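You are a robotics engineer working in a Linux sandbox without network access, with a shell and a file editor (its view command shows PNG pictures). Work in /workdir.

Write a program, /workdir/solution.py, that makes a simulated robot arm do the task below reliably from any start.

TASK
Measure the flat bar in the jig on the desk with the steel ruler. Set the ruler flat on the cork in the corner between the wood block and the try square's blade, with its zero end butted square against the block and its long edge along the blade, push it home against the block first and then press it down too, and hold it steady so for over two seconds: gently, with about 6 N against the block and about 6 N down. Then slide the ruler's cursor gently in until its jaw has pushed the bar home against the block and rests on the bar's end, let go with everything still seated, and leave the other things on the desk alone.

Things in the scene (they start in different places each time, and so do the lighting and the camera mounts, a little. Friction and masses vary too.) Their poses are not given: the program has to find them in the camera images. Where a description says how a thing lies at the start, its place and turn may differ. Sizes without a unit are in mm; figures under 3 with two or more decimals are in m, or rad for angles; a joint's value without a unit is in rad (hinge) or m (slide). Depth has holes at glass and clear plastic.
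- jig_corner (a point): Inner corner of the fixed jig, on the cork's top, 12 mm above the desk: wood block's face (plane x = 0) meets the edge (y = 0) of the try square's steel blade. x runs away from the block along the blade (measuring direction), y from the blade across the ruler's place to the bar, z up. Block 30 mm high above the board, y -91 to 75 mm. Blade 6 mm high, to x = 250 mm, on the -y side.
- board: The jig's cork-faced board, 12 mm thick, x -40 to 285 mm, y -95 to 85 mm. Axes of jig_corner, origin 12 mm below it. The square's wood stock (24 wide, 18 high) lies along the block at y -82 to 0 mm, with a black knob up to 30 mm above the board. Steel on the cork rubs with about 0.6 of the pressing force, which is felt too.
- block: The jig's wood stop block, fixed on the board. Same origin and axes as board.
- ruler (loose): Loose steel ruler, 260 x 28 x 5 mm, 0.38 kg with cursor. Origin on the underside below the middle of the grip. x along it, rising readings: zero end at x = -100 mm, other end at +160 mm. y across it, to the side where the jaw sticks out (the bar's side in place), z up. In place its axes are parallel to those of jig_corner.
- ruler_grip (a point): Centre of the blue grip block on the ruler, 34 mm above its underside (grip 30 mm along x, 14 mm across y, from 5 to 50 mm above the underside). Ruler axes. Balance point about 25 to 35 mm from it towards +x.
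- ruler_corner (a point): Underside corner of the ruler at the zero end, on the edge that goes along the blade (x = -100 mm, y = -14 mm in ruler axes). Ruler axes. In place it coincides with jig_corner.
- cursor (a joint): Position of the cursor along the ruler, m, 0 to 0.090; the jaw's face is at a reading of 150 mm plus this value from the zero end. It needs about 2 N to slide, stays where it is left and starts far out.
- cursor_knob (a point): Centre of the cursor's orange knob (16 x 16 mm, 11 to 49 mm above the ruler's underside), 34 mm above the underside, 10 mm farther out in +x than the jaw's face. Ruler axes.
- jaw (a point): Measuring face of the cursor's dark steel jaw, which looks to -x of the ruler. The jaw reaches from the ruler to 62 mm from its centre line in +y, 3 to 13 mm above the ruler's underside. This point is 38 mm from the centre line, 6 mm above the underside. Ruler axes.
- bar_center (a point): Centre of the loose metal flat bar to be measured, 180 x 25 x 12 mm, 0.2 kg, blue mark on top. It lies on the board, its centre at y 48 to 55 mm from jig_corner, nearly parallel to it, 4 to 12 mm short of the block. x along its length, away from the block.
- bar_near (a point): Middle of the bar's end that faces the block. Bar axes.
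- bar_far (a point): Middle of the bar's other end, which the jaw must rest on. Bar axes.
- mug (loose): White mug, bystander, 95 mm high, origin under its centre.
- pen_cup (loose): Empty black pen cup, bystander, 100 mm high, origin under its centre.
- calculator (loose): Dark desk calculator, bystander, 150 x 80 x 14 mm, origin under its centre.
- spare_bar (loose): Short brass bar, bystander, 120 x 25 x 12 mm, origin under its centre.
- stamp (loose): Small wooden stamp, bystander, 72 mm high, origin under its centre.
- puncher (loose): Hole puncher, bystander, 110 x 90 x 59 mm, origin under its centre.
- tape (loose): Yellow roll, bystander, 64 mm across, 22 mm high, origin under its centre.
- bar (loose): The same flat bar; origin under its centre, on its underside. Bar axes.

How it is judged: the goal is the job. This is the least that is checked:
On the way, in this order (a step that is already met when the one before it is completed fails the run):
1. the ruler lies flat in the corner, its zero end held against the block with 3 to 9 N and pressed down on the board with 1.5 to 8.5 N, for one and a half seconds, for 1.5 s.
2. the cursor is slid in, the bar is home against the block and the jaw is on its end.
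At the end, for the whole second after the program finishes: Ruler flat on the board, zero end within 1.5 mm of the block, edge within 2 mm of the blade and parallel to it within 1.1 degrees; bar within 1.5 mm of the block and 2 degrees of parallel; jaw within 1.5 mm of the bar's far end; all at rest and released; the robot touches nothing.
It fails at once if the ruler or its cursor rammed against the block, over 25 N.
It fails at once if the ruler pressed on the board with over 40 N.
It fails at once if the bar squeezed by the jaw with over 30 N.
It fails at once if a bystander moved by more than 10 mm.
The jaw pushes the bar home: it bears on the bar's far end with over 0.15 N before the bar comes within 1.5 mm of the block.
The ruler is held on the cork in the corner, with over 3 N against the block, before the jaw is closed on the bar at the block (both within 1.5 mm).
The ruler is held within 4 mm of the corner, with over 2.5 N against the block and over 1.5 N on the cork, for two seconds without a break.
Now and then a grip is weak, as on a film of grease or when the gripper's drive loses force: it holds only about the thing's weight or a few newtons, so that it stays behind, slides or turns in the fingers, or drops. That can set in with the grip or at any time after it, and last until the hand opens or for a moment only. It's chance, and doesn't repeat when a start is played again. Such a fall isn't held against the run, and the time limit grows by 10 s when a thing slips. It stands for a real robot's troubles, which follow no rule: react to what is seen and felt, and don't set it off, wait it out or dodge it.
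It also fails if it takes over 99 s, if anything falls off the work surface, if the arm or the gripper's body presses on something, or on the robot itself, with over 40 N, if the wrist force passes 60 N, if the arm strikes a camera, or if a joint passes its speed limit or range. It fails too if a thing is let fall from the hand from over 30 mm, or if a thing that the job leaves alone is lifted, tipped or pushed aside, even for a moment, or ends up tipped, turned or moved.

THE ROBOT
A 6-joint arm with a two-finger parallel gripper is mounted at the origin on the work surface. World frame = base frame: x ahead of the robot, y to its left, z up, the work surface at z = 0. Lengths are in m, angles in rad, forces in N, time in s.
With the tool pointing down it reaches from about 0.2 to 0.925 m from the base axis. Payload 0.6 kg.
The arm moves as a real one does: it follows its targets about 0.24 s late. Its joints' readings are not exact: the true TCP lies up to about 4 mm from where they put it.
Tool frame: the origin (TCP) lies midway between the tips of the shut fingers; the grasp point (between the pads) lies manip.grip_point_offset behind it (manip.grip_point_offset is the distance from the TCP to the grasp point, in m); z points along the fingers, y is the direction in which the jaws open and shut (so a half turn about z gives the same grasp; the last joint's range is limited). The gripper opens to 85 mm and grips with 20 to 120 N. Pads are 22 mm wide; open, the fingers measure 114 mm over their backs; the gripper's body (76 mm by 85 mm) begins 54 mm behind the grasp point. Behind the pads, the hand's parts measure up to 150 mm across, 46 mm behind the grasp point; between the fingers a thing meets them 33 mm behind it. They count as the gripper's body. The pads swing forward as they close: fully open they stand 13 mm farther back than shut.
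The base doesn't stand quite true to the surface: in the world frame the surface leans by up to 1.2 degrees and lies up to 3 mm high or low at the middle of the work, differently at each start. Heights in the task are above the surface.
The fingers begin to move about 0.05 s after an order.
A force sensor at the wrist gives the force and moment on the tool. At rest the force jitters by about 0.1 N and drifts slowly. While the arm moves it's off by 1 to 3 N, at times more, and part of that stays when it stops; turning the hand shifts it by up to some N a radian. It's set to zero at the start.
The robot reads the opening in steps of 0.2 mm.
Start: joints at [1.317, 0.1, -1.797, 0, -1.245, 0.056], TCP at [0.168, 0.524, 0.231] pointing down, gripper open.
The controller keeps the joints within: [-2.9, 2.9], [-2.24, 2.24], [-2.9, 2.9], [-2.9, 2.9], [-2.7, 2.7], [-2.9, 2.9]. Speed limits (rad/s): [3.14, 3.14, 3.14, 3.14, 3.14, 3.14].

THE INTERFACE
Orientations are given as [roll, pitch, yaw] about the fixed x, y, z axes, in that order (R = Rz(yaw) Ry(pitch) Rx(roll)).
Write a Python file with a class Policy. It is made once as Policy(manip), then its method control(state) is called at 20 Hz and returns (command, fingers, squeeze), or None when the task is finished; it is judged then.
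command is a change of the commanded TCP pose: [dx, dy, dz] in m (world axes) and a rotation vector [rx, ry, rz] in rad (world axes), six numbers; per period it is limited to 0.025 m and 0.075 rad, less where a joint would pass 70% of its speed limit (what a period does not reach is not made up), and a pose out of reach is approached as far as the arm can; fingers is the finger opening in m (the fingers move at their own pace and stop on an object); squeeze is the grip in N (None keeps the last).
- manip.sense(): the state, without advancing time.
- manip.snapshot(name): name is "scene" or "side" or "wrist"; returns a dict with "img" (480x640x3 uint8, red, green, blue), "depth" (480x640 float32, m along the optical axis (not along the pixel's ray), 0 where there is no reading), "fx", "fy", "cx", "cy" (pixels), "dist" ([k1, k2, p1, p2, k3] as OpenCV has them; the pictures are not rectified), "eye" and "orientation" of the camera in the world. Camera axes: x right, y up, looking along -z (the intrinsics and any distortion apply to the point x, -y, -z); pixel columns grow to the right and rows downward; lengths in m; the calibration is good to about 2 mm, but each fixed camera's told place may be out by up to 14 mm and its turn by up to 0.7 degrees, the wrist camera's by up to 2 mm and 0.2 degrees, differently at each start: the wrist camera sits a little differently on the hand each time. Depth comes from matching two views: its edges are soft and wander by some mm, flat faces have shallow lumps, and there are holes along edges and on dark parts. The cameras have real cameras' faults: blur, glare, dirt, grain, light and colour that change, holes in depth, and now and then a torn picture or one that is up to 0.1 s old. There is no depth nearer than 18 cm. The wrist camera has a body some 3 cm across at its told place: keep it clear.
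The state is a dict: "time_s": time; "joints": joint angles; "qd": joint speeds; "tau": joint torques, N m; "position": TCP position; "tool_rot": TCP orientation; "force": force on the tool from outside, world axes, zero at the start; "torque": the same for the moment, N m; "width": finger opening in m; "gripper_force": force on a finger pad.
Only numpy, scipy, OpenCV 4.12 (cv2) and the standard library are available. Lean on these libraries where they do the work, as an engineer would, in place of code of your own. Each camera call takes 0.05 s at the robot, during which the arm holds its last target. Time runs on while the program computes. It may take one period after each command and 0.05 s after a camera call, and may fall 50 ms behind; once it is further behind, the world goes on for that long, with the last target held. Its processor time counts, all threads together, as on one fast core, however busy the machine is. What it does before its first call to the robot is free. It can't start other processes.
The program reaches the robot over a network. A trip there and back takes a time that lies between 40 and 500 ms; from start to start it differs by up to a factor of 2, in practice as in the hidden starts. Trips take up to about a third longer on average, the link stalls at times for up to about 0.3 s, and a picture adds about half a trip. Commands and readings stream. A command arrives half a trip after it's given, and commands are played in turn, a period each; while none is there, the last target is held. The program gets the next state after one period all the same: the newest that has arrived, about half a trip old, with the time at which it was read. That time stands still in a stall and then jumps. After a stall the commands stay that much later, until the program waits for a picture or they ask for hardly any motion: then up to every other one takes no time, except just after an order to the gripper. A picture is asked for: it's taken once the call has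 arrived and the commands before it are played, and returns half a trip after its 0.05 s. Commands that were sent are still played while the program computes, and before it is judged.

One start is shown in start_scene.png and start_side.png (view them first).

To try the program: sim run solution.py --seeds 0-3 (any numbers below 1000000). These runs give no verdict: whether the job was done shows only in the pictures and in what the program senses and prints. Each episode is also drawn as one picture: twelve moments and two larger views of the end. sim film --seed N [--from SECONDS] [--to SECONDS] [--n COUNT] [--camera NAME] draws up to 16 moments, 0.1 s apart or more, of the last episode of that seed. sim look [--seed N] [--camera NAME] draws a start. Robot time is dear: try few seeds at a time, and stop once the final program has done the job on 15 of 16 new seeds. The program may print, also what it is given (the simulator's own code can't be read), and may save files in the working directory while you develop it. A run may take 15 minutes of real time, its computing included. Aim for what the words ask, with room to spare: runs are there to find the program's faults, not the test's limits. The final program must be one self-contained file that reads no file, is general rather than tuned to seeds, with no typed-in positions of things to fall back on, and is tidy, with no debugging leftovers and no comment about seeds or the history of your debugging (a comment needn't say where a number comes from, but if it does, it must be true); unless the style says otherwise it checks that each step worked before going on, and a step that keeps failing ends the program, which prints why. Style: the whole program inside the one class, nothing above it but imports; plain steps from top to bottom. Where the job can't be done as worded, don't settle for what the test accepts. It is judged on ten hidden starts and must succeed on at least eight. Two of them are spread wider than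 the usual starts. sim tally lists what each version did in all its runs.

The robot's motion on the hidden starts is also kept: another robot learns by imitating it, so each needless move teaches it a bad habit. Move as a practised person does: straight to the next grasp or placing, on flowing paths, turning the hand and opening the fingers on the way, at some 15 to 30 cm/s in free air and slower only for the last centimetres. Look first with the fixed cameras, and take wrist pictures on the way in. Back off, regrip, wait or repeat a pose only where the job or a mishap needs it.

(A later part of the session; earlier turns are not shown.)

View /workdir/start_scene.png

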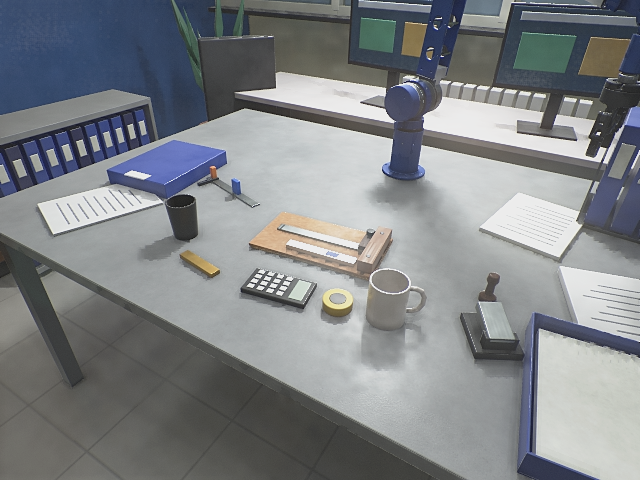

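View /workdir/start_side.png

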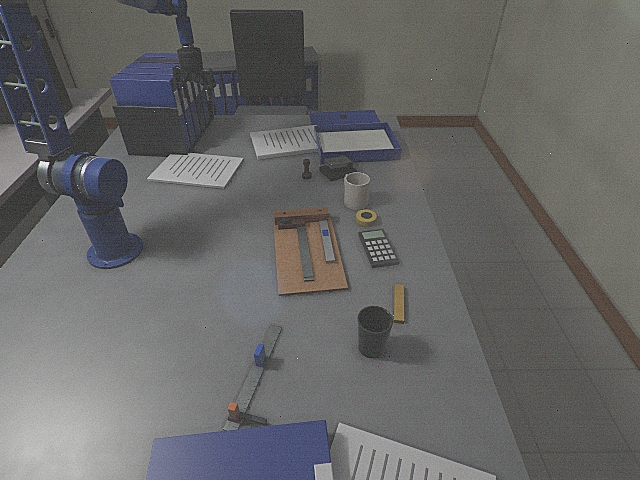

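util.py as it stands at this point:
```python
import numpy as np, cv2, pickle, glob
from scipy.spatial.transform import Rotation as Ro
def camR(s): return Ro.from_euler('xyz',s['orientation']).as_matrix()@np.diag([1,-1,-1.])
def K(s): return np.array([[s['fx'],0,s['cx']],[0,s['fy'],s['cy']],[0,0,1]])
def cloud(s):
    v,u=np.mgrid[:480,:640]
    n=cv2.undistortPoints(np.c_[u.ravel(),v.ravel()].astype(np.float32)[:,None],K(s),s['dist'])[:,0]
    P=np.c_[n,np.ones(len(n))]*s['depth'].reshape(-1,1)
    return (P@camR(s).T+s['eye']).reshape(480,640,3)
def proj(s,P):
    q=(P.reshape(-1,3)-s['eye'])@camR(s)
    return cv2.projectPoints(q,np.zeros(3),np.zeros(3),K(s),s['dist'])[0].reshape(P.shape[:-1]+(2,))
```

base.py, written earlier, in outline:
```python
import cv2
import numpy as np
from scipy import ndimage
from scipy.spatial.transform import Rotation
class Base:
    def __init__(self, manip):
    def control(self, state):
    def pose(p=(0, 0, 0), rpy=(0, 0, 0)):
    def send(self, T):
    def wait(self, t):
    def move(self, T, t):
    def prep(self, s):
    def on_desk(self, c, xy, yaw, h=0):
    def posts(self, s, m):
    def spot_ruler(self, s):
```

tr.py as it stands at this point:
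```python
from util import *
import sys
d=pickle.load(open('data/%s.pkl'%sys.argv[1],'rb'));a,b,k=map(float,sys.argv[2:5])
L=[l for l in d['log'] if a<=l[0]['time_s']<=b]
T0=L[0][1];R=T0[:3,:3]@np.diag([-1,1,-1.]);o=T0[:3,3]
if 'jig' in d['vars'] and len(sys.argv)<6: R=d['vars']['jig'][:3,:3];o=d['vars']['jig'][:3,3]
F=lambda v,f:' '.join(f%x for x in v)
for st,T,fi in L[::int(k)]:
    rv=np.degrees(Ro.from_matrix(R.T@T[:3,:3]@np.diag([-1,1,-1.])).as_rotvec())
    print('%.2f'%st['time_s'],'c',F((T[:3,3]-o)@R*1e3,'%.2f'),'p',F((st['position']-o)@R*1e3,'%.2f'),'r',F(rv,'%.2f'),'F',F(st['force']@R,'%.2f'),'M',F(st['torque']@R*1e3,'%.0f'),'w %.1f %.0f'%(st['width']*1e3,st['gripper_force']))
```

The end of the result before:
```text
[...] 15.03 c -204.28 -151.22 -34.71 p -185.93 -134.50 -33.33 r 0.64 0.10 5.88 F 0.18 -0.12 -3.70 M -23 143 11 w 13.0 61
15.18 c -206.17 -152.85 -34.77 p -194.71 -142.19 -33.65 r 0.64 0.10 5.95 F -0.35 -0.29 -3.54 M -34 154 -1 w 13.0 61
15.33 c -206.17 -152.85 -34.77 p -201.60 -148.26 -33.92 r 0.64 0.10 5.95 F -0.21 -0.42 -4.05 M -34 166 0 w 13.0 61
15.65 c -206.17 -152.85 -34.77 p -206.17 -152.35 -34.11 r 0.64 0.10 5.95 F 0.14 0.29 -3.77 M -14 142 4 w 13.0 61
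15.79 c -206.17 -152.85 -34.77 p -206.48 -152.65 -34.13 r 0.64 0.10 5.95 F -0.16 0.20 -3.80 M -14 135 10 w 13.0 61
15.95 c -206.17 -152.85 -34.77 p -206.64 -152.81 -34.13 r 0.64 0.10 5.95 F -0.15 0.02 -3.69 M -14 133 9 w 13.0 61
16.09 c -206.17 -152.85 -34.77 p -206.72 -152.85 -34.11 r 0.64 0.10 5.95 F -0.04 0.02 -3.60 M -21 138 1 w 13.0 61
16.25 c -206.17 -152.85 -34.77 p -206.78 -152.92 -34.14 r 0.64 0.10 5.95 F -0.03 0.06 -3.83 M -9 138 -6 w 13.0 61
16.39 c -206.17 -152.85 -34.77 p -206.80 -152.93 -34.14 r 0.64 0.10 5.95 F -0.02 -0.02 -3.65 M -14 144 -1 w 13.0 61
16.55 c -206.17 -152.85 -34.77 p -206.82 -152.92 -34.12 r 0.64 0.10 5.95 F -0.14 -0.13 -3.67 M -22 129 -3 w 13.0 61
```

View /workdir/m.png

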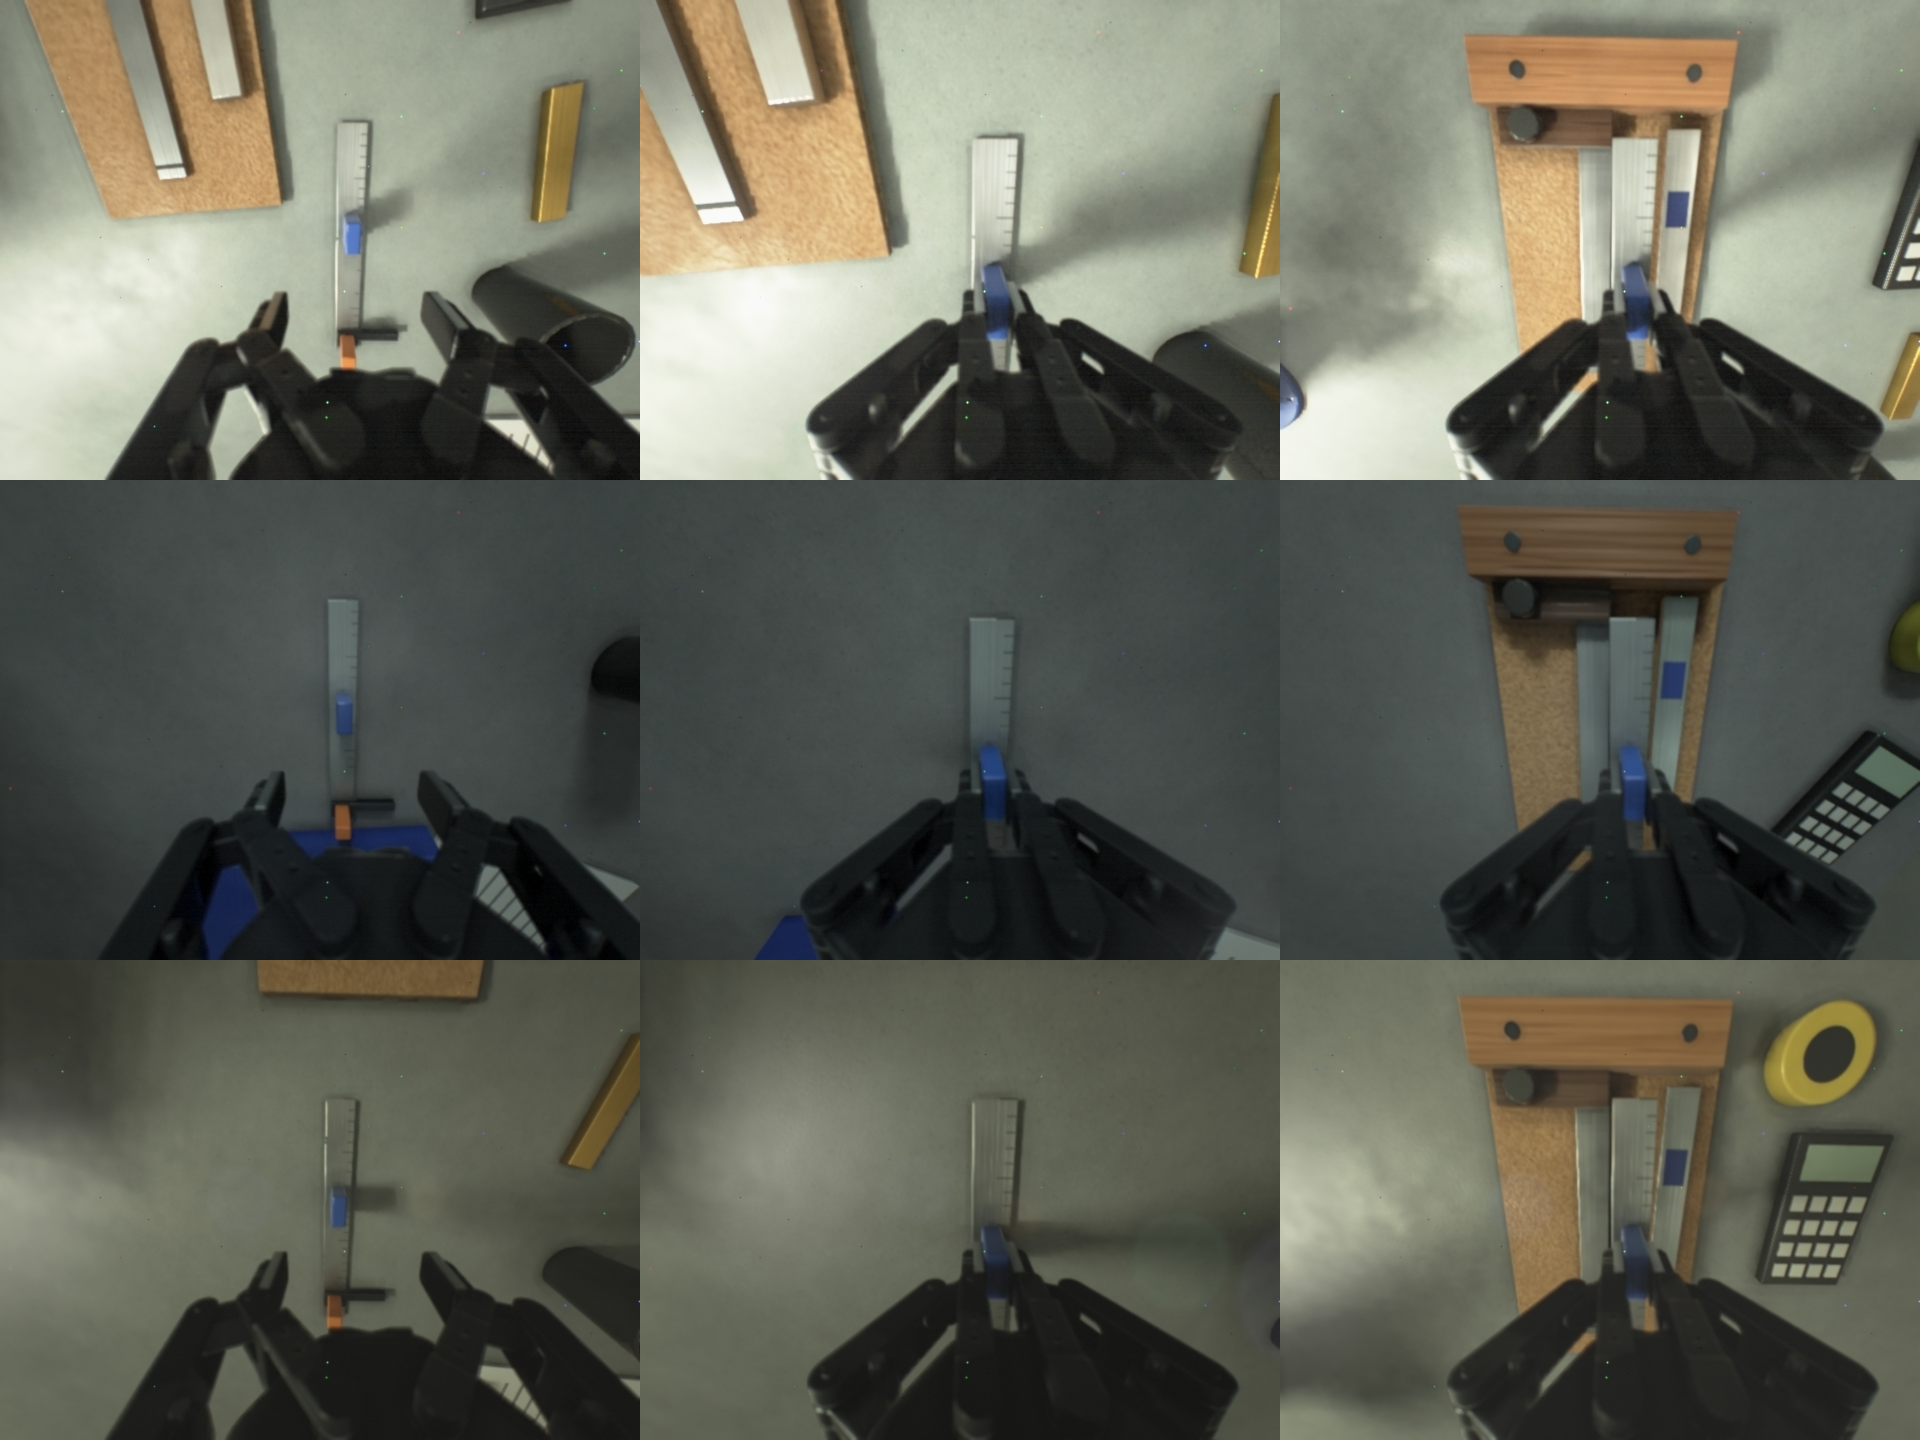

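```bash
cd /workdir; sed -i "s/rv=np.degrees(Ro.from_matrix(R.T@T\[:3,:3\]@np.diag(\[-1,1,-1.\])).as_rotvec())/rv=np.degrees(np.r_[Ro.from_matrix(R.T@T[:3,:3]@np.diag([-1,1,-1.])).as_rotvec(),Ro.from_matrix(R.T@Ro.from_euler('xyz',st['tool_rot']).as_matrix()@np.diag([-1,1,-1.])).as_rotvec()])/" tr.py; python3 tr.py probe_1 5.6 12.4 3;echo;  python3 tr.py probe_2 5.6 12.4 3
python3 -c "
from util import *
from base import Base
Base.job=lambda s:None
b=Base(None);np.set_printoptions(precision=4,suppress=True)
rows=[]
for k in range(3):
    d=pickle.load(open('data/probe_%d.pkl'%k,'rb'));r=[]
    for i in (1,3,4):
        s=b.prep(d['pics'][i]);P=cloud(s);c=s['plane']
        st=s['state'];X=np.linalg.inv(b.pose(st['position'],st['tool_rot']))@s['T']
        print(c,c@[.5,0,1],s['dist'],X[:3,3],Ro.from_matrix(X[:3,:3]).as_euler('xyz',True))
        h=P[...,2]-P[...,0]*c[0]-P[...,1]*c[1]-c[2]
        im=cv2.applyColorMap(np.clip((h+.005)/.055*255,0,255).astype(np.uint8),cv2.COLORMAP_TURBO);im[s['depth']==0]=0
        r.append(im)
    rows.append(np.hstack(r))
cv2.imwrite('m.png',np.vstack(rows))"
```

View /workdir/m.png

```text
5.62 c 0.00 0.00 0.00 p 7.67 0.92 22.32 r 0.00 0.00 0.00 -0.15 0.04 -0.15 F -0.67 0.12 -0.08 M 13 13 -1 w 40.0 0
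5.78 c -0.14 -0.02 -0.41 p 3.67 0.44 10.98 r 0.00 0.00 0.00 -0.09 0.05 -0.07 F -0.72 0.26 -0.24 M 19 15 -5 w 40.0 0
5.92 c -0.14 -0.02 -0.41 p 1.22 0.13 4.01 r 0.00 0.00 0.00 -0.05 0.05 -0.02 F -0.67 0.11 -0.56 M 21 6 7 w 30.5 0
6.08 c -0.14 -0.02 -0.41 p 0.69 0.52 1.98 r 0.00 0.00 0.00 0.04 -0.00 -0.03 F 0.23 0.05 6.69 M -20 -13 -13 w 13.0 64
6.22 c -0.14 -0.02 -0.41 p 0.69 0.56 1.98 r 0.00 0.00 0.00 0.04 -0.01 -0.03 F -1.62 -2.14 9.09 M -428 265 7 w 13.0 64
6.38 c -0.14 -0.02 -0.41 p 0.76 0.67 1.97 r 0.00 0.00 0.00 0.07 -0.02 -0.03 F -1.88 -2.38 9.91 M -441 321 -24 w 13.0 64
6.53 c -0.14 -0.02 -0.41 p 0.76 0.66 1.97 r 0.00 0.00 0.00 0.06 -0.02 -0.03 F -1.77 -2.37 10.23 M -462 336 -30 w 13.0 64
6.67 c -0.14 -0.02 -0.41 p 0.77 0.68 1.98 r 0.00 0.00 0.00 0.07 -0.03 -0.03 F -1.90 -2.44 10.34 M -476 354 -25 w 13.0 64
6.83 c -0.14 -0.02 -0.41 p 0.76 0.68 1.98 r 0.00 0.00 0.00 0.07 -0.02 -0.03 F -1.97 -2.54 10.63 M -495 350 -23 w 13.0 64
7.13 c -0.14 -0.02 -0.10 p 0.76 0.68 1.98 r 0.00 0.00 0.00 0.07 -0.03 -0.03 F -2.00 -2.53 10.58 M -479 357 -11 w 13.0 64
7.28 c -0.14 -0.02 1.09 p 0.75 0.68 1.97 r 0.00 0.00 0.00 0.07 -0.02 -0.03 F -1.99 -2.40 10.44 M -483 368 -25 w 13.0 64
7.43 c -0.14 -0.02 2.27 p 0.75 0.67 1.97 r 0.00 0.00 0.00 0.07 -0.02 -0.03 F -2.03 -2.37 10.54 M -497 354 -25 w 13.0 64
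7.59 c -0.14 -0.02 2.59 p 0.75 0.65 1.99 r 0.00 0.00 0.00 0.08 -0.03 -0.03 F 0.11 -0.62 4.14 M -132 5 -8 w 13.0 64
7.73 c -0.14 -0.02 2.59 p 0.55 0.55 2.00 r 0.00 0.00 0.00 0.07 -0.03 -0.02 F 0.43 0.91 1.30 M 167 -53 -19 w 13.0 63
7.88 c -0.14 -0.02 2.59 p -0.21 -0.04 2.02 r 0.00 0.00 0.00 -0.01 0.05 -0.01 F 0.15 0.86 -0.18 M 157 -93 6 w 13.0 63
8.03 c -0.14 -0.02 2.59 p -0.57 -0.36 2.04 r 0.00 0.00 0.00 -0.05 0.08 -0.00 F 0.02 0.74 -1.48 M 93 -96 -2 w 13.0 63
8.18 c -0.14 -0.02 2.59 p -0.68 -0.49 2.08 r 0.00 0.00 0.00 -0.07 0.09 0.00 F -0.13 0.76 -2.44 M 60 -70 7 w 13.0 63
8.33 c -0.14 -0.02 2.59 p -0.69 -0.50 2.20 r 0.00 0.00 0.00 -0.07 0.09 0.00 F -0.14 0.52 -2.79 M 36 -27 -2 w 13.0 62
8.49 c -0.14 -0.02 2.59 p -0.68 -0.51 2.30 r 0.00 0.00 0.00 -0.06 0.09 0.00 F -0.28 0.53 -3.20 M 0 27 -12 w 13.0 62
8.63 c -0.14 -0.01 2.47 p -0.68 -0.48 2.37 r 0.00 0.00 0.00 -0.06 0.09 0.00 F -0.30 0.26 -3.22 M 2 73 -24 w 13.0 62
8.78 c -0.14 -0.01 2.29 p -0.67 -0.46 2.42 r 0.00 0.00 0.00 -0.05 0.08 0.00 F -0.39 0.24 -3.43 M -2 103 -21 w 13.0 62
8.93 c -0.14 -0.01 2.11 p -0.55 -0.31 2.54 r 0.00 0.00 0.00 -0.04 0.07 0.00 F -0.31 0.26 -3.68 M 11 145 -4 w 13.0 62
9.08 c -0.14 -0.01 1.93 p -0.41 -0.13 2.65 r 0.00 0.00 0.00 -0.02 0.06 0.01 F -0.31 0.37 -3.69 M 17 140 -6 w 13.0 62
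9.22 c -0.14 -0.00 1.75 p -0.28 0.03 2.68 r 0.00 0.00 0.00 0.01 0.04 0.01 F -0.35 0.50 -3.63 M 21 153 -5 w 13.0 62
9.39 c -0.14 -0.00 1.57 p -0.19 0.16 2.70 r 0.00 0.00 0.00 0.03 0.02 0.01 F -0.39 0.30 -3.71 M 8 146 -14 w 13.0 62
9.53 c -0.14 0.00 1.39 p -0.14 0.23 2.65 r 0.00 0.00 0.00 0.04 0.01 0.01 F -0.30 0.27 -3.68 M 8 142 -10 w 13.0 62
9.68 c -0.14 0.00 1.21 p -0.19 0.20 2.26 r 0.00 0.00 0.00 0.03 0.02 0.01 F -0.46 0.39 -3.55 M 19 128 -10 w 13.0 62
9.83 c -0.14 0.01 1.03 p -0.14 0.25 2.02 r 0.00 0.00 0.00 0.03 0.02 0.01 F -0.67 0.19 -1.93 M -15 76 -22 w 13.0 62
9.98 c -0.15 0.01 0.85 p -0.07 0.34 2.02 r 0.00 0.00 0.00 0.04 0.02 0.01 F -0.83 -0.07 -1.01 M -46 76 -11 w 13.0 63
10.13 c -0.15 0.01 0.67 p 0.01 0.43 2.02 r 0.00 0.00 0.00 0.05 0.01 0.01 F -0.90 -0.47 0.84 M -85 128 -28 w 13.0 63
10.28 c -0.15 0.01 0.49 p 0.08 0.54 2.01 r 0.00 0.00 0.00 0.06 -0.00 0.01 F -1.11 -0.61 2.88 M -143 188 -21 w 13.0 63
10.43 c -0.15 0.02 0.37 p 0.13 0.61 2.00 r 0.00 0.00 0.00 0.07 -0.01 0.01 F -1.47 -1.05 5.67 M -212 237 -31 w 13.0 63
10.58 c -0.15 0.02 0.37 p 0.21 0.71 2.00 r 0.00 0.00 0.00 0.08 -0.02 0.01 F -1.54 -1.18 6.51 M -243 286 -33 w 13.0 64
10.74 c -0.15 0.02 0.37 p 0.24 0.76 1.99 r 0.00 0.00 0.00 0.08 -0.02 0.01 F -1.64 -1.16 6.85 M -265 292 -39 w 13.0 64
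10.88 c -0.15 0.02 0.37 p 0.25 0.76 1.96 r 0.00 0.00 0.00 0.08 -0.02 0.01 F -1.57 -1.14 6.97 M -277 288 -33 w 13.0 64
11.03 c -0.15 0.02 0.37 p 0.26 0.78 1.98 r 0.00 0.00 0.00 0.09 -0.02 0.01 F -1.73 -1.16 6.96 M -268 314 -34 w 13.0 64
11.18 c -0.15 0.02 0.37 p 0.28 0.77 1.98 r 0.00 0.00 0.00 0.08 -0.02 0.01 F -1.64 -1.25 6.93 M -277 300 -36 w 13.0 64
11.33 c -0.15 0.02 0.37 p 0.26 0.78 1.98 r 0.00 0.00 0.00 0.09 -0.02 0.01 F -1.68 -1.31 6.95 M -281 292 -37 w 13.0 64
11.48 c -0.15 0.02 0.37 p 0.27 0.77 1.98 r 0.00 0.00 0.00 0.08 -0.02 0.01 F -1.62 -1.26 7.03 M -282 311 -42 w 13.0 64
11.63 c -0.15 0.02 0.37 p 0.27 0.79 2.00 r 0.00 0.00 0.00 0.09 -0.02 0.01 F -1.71 -1.27 7.03 M -284 302 -35 w 13.0 64
11.78 c -0.15 0.02 0.37 p 0.26 0.78 1.98 r 0.00 0.00 0.00 0.09 -0.02 0.01 F -1.57 -1.26 6.86 M -279 293 -32 w 13.0 64
11.94 c -0.15 0.01 1.00 p 0.27 0.78 1.98 r 0.00 0.00 0.00 0.08 -0.02 0.01 F -1.64 -1.32 6.96 M -275 306 -26 w 13.0 64
12.08 c -0.15 0.01 9.15 p 0.26 0.76 1.97 r 0.00 0.00 0.00 0.08 -0.02 0.01 F -1.54 -1.22 6.91 M -285 299 -40 w 13.0 64
12.23 c -0.14 0.00 23.23 p 0.26 0.77 2.02 r 0.00 0.00 0.00 0.08 -0.02 0.01 F 0.41 0.90 -1.17 M 128 -50 -6 w 13.0 63
12.38 c -0.14 -0.01 38.80 p -1.18 -1.21 5.60 r 0.00 0.00 0.00 -0.21 0.19 0.01 F -0.46 0.30 -4.75 M -25 188 -7 w 13.0 62

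5.61 c 0.00 0.00 0.00 p 2.59 2.46 24.36 r 0.00 0.00 0.00 0.02 0.20 0.32 F -0.21 -0.23 0.11 M 6 -8 -4 w 40.0 0
5.77 c -0.06 -0.04 -0.44 p 0.82 1.11 11.77 r -0.00 -0.00 -0.01 -0.02 0.15 0.16 F 0.37 0.23 0.31 M 7 -14 -2 w 40.0 0
5.91 c -0.06 -0.04 -0.44 p -0.14 0.35 4.89 r -0.00 -0.00 -0.01 -0.03 0.13 0.06 F 0.27 0.22 -0.07 M 14 -27 6 w 30.5 0
6.06 c -0.06 -0.04 -0.44 p -0.41 0.50 2.71 r -0.00 -0.00 -0.01 0.02 0.10 -0.01 F -0.35 -2.16 8.10 M -455 114 -50 w 13.0 64
6.21 c -0.06 -0.04 -0.44 p -0.36 0.69 2.71 r -0.00 -0.00 -0.01 0.04 0.08 -0.00 F -0.41 -2.77 10.12 M -649 92 -72 w 13.0 65
6.36 c -0.06 -0.04 -0.44 p -0.37 0.84 2.70 r -0.00 -0.00 -0.01 0.07 0.08 -0.01 F -0.36 -2.89 10.95 M -712 104 -60 w 13.0 65
6.51 c -0.06 -0.04 -0.44 p -0.36 0.92 2.72 r -0.00 -0.00 -0.01 0.08 0.07 -0.01 F -0.46 -2.99 11.39 M -730 117 -58 w 13.0 65
6.67 c -0.06 -0.04 -0.44 p -0.34 0.92 2.71 r -0.00 -0.00 -0.01 0.08 0.07 -0.01 F -0.35 -2.99 11.38 M -732 122 -63 w 13.0 65
6.81 c -0.06 -0.04 -0.44 p -0.35 0.94 2.73 r -0.00 -0.00 -0.01 0.08 0.07 -0.01 F -0.27 -2.88 11.46 M -732 127 -52 w 13.0 65
7.12 c -0.06 -0.04 -0.13 p -0.37 0.92 2.71 r -0.00 -0.00 -0.01 0.08 0.07 -0.01 F -0.39 -2.94 11.42 M -745 131 -52 w 13.0 65
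7.27 c -0.06 -0.04 1.06 p -0.36 0.95 2.73 r -0.00 -0.00 -0.01 0.08 0.07 -0.01 F -0.47 -2.95 11.45 M -738 122 -54 w 13.0 65
7.42 c -0.06 -0.04 2.25 p -0.37 0.94 2.71 r -0.00 -0.00 -0.01 0.08 0.07 -0.01 F -0.46 -2.85 11.32 M -740 112 -59 w 13.0 65
7.58 c -0.06 -0.04 2.56 p -0.36 0.91 2.72 r -0.00 -0.00 -0.01 0.08 0.07 -0.01 F 0.22 -0.85 6.28 M -324 -0 -65 w 13.0 64
7.72 c -0.06 -0.04 2.56 p -0.38 0.81 2.74 r -0.00 -0.00 -0.01 0.08 0.07 -0.01 F 0.25 0.95 0.79 M 124 -5 -6 w 13.0 63
7.87 c -0.06 -0.04 2.56 p -0.60 -0.01 2.74 r -0.00 -0.00 -0.01 -0.02 0.09 -0.00 F 0.20 0.43 -0.55 M 119 -18 21 w 13.0 63
8.02 c -0.06 -0.04 2.56 p -0.73 -0.51 2.76 r -0.00 -0.00 -0.01 -0.07 0.10 0.00 F 0.22 0.38 -1.86 M 93 8 9 w 13.0 63
8.17 c -0.06 -0.04 2.56 p -0.77 -0.77 2.78 r -0.00 -0.00 -0.01 -0.10 0.10 0.00 F 0.17 0.25 -2.99 M 47 4 13 w 13.0 63
8.32 c -0.06 -0.04 2.56 p -0.85 -0.78 2.92 r -0.00 -0.00 -0.01 -0.09 0.12 -0.01 F 0.05 0.08 -3.30 M 7 43 -5 w 13.0 63
8.47 c -0.06 -0.04 2.56 p -0.87 -0.75 3.01 r -0.00 -0.00 -0.01 -0.09 0.12 -0.01 F 0.11 0.18 -3.52 M 10 89 -10 w 13.0 63
8.62 c -0.06 -0.04 2.44 p -0.89 -0.72 3.08 r -0.00 -0.00 -0.01 -0.08 0.12 -0.01 F 0.17 0.03 -3.71 M -6 104 7 w 13.0 63
8.77 c -0.06 -0.05 2.26 p -0.87 -0.64 3.15 r -0.00 -0.00 -0.01 -0.07 0.12 -0.01 F 0.15 0.02 -3.87 M -1 123 -8 w 13.0 63
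8.93 c -0.05 -0.05 2.08 p -0.84 -0.36 3.31 r -0.00 -0.00 -0.01 -0.05 0.12 -0.01 F 0.09 0.10 -3.77 M -9 138 -3 w 13.0 63
9.07 c -0.05 -0.05 1.90 p -0.83 -0.26 3.37 r -0.00 -0.00 -0.01 -0.04 0.12 -0.00 F 0.08 0.02 -3.62 M 5 118 2 w 13.0 63
9.22 c -0.05 -0.05 1.72 p -0.78 -0.06 3.37 r -0.00 -0.00 -0.01 0.00 0.11 -0.01 F 0.05 0.16 -3.91 M -2 134 -10 w 13.0 63
9.38 c -0.04 -0.05 1.54 p -0.77 0.12 3.37 r -0.00 -0.00 -0.01 0.03 0.11 -0.01 F 0.13 0.11 -3.78 M 6 129 -3 w 13.0 63
9.53 c -0.04 -0.05 1.36 p -0.75 0.16 3.15 r -0.00 -0.00 -0.01 0.04 0.11 -0.01 F 0.29 -0.00 -3.81 M -10 121 -15 w 13.0 63
9.62 c -0.04 -0.05 1.18 p -0.74 0.14 2.91 r -0.00 -0.00 -0.01 0.03 0.11 -0.00 F 0.05 0.03 -3.39 M -12 87 9 w 13.0 63
9.82 c -0.04 -0.05 1.00 p -0.73 0.23 2.75 r -0.00 -0.00 -0.01 0.02 0.11 -0.00 F -0.07 -0.53 -1.26 M -146 38 -18 w 13.0 63
9.97 c -0.03 -0.05 0.82 p -0.72 0.29 2.75 r -0.00 -0.00 -0.01 0.02 0.11 -0.00 F -0.07 -0.96 1.22 M -263 44 -32 w 13.0 63
10.12 c -0.03 -0.05 0.64 p -0.69 0.44 2.73 r -0.00 -0.00 -0.01 0.04 0.10 -0.00 F -0.14 -1.45 4.05 M -404 65 -38 w 13.0 64
10.27 c -0.03 -0.05 0.64 p -0.67 0.57 2.73 r -0.00 -0.00 -0.01 0.05 0.10 -0.00 F -0.22 -1.87 6.07 M -498 76 -43 w 13.0 64
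10.42 c -0.03 -0.05 0.64 p -0.65 0.68 2.71 r -0.00 -0.00 -0.01 0.06 0.10 -0.00 F -0.35 -2.18 6.91 M -527 87 -51 w 13.0 64
10.57 c -0.03 -0.05 0.64 p -0.65 0.72 2.72 r -0.00 -0.00 -0.01 0.07 0.10 -0.00 F -0.31 -2.08 7.00 M -554 72 -41 w 13.0 64
10.72 c -0.03 -0.05 0.64 p -0.63 0.75 2.73 r -0.00 -0.00 -0.01 0.07 0.10 -0.00 F -0.42 -2.08 7.09 M -570 95 -49 w 13.0 64
10.87 c -0.03 -0.05 0.64 p -0.63 0.76 2.72 r -0.00 -0.00 -0.01 0.07 0.10 -0.00 F -0.29 -2.18 7.06 M -571 85 -45 w 13.0 64
11.02 c -0.03 -0.05 0.64 p -0.63 0.75 2.73 r -0.00 -0.00 -0.01 0.07 0.10 -0.00 F -0.24 -2.24 7.19 M -570 83 -41 w 13.0 64
11.17 c -0.03 -0.05 0.64 p -0.64 0.75 2.72 r -0.00 -0.00 -0.01 0.07 0.10 -0.00 F -0.25 -2.20 7.19 M -568 83 -49 w 13.0 64
11.32 c -0.03 -0.05 0.64 p -0.65 0.77 2.73 r -0.00 -0.00 -0.01 0.07 0.10 -0.00 F -0.40 -2.13 7.24 M -569 87 -41 w 13.0 64
11.47 c -0.03 -0.05 0.64 p -0.64 0.77 2.73 r -0.00 -0.00 -0.01 0.07 0.10 -0.00 F -0.08 -2.21 7.23 M -566 75 -36 w 13.0 64
11.62 c -0.03 -0.05 0.64 p -0.64 0.75 2.72 r -0.00 -0.00 -0.01 0.07 0.10 -0.00 F -0.36 -2.09 7.12 M -571 91 -50 w 13.0 64
11.76 c -0.03 -0.05 5.80 p -0.63 0.74 2.71 r -0.00 -0.00 -0.01 0.07 0.10 -0.00 F -0.32 -2.13 7.18 M -573 79 -50 w 13.0 64
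11.92 c -0.04 -0.05 18.33 p -0.63 0.76 2.73 r -0.00 -0.00 -0.01 0.07 0.10 -0.00 F -0.33 -2.39 6.95 M -588 85 -43 w 13.0 64
12.07 c -0.05 -0.05 33.82 p -0.86 -0.32 4.12 r -0.00 -0.00 -0.01 -0.08 0.13 0.01 F 0.04 0.07 -4.47 M -1 128 -11 w 13.0 63
12.22 c -0.06 -0.05 47.82 p -1.27 -1.32 12.38 r -0.00 -0.00 -0.01 -0.20 0.17 0.02 F 0.11 0.52 -4.07 M -7 121 -2 w 13.0 63
12.37 c -0.06 -0.04 55.93 p -1.19 -0.11 26.70 r -0.00 -0.00 -0.01 -0.04 0.14 0.03 F -0.26 -0.29 -3.95 M 11 107 8 w 13.0 63
[-0.0001  0.0142  0.0073] 0.007225497131511961 [0. 0. 0. 0. 0.] [ 0.0825 -0.0151 -0.1427] [-18.4469  -0.0845  89.9264]
[-0.0017  0.0154  0.0069] 0.0060194893131343494 [0. 0. 0. 0. 0.] [ 0.0811 -0.0137 -0.1426] [-18.4455  -0.0806  89.9338]
[-0.0016  0.0154  0.0068] 0.006027513300528878 [0. 0. 0. 0. 0.] [ 0.0818 -0.0142 -0.1426] [-18.4448  -0.0821  89.9214]
[-0.014  -0.0016  0.012 ] 0.004974651899172445 [0. 0. 0. 0. 0.] [ 0.083  -0.0146 -0.1428] [-18.4438  -0.0791  89.9683]
[-0.0151  0.0011  0.0122] 0.004675990955373486 [0. 0. 0. 0. 0.] [ 0.0801 -0.0151 -0.1426] [-18.4442  -0.0781  89.968 ]
[-0.0152  0.0011  0.0123] 0.004702662626668911 [0. 0. 0. 0. 0.] [ 0.0817 -0.0142 -0.1426] [-18.4462  -0.0832  89.9232]
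[ 0.0084  0.0152 -0.0021] 0.0021001876704080397 [0. 0. 0. 0. 0.] [ 0.0827 -0.0148 -0.1427] [-18.4475  -0.0895  89.9386]
[ 0.0065  0.0181 -0.0021] 0.0011452494074592275 [0. 0. 0. 0. 0.] [ 0.0804 -0.0143 -0.1426] [-18.4442  -0.0814  89.9106]
[ 0.0064  0.0181 -0.0021] 0.0011428120178554112 [0. 0. 0. 0. 0.] [ 0.0817 -0.0142 -0.1426] [-18.4449  -0.0826  89.9244]
```

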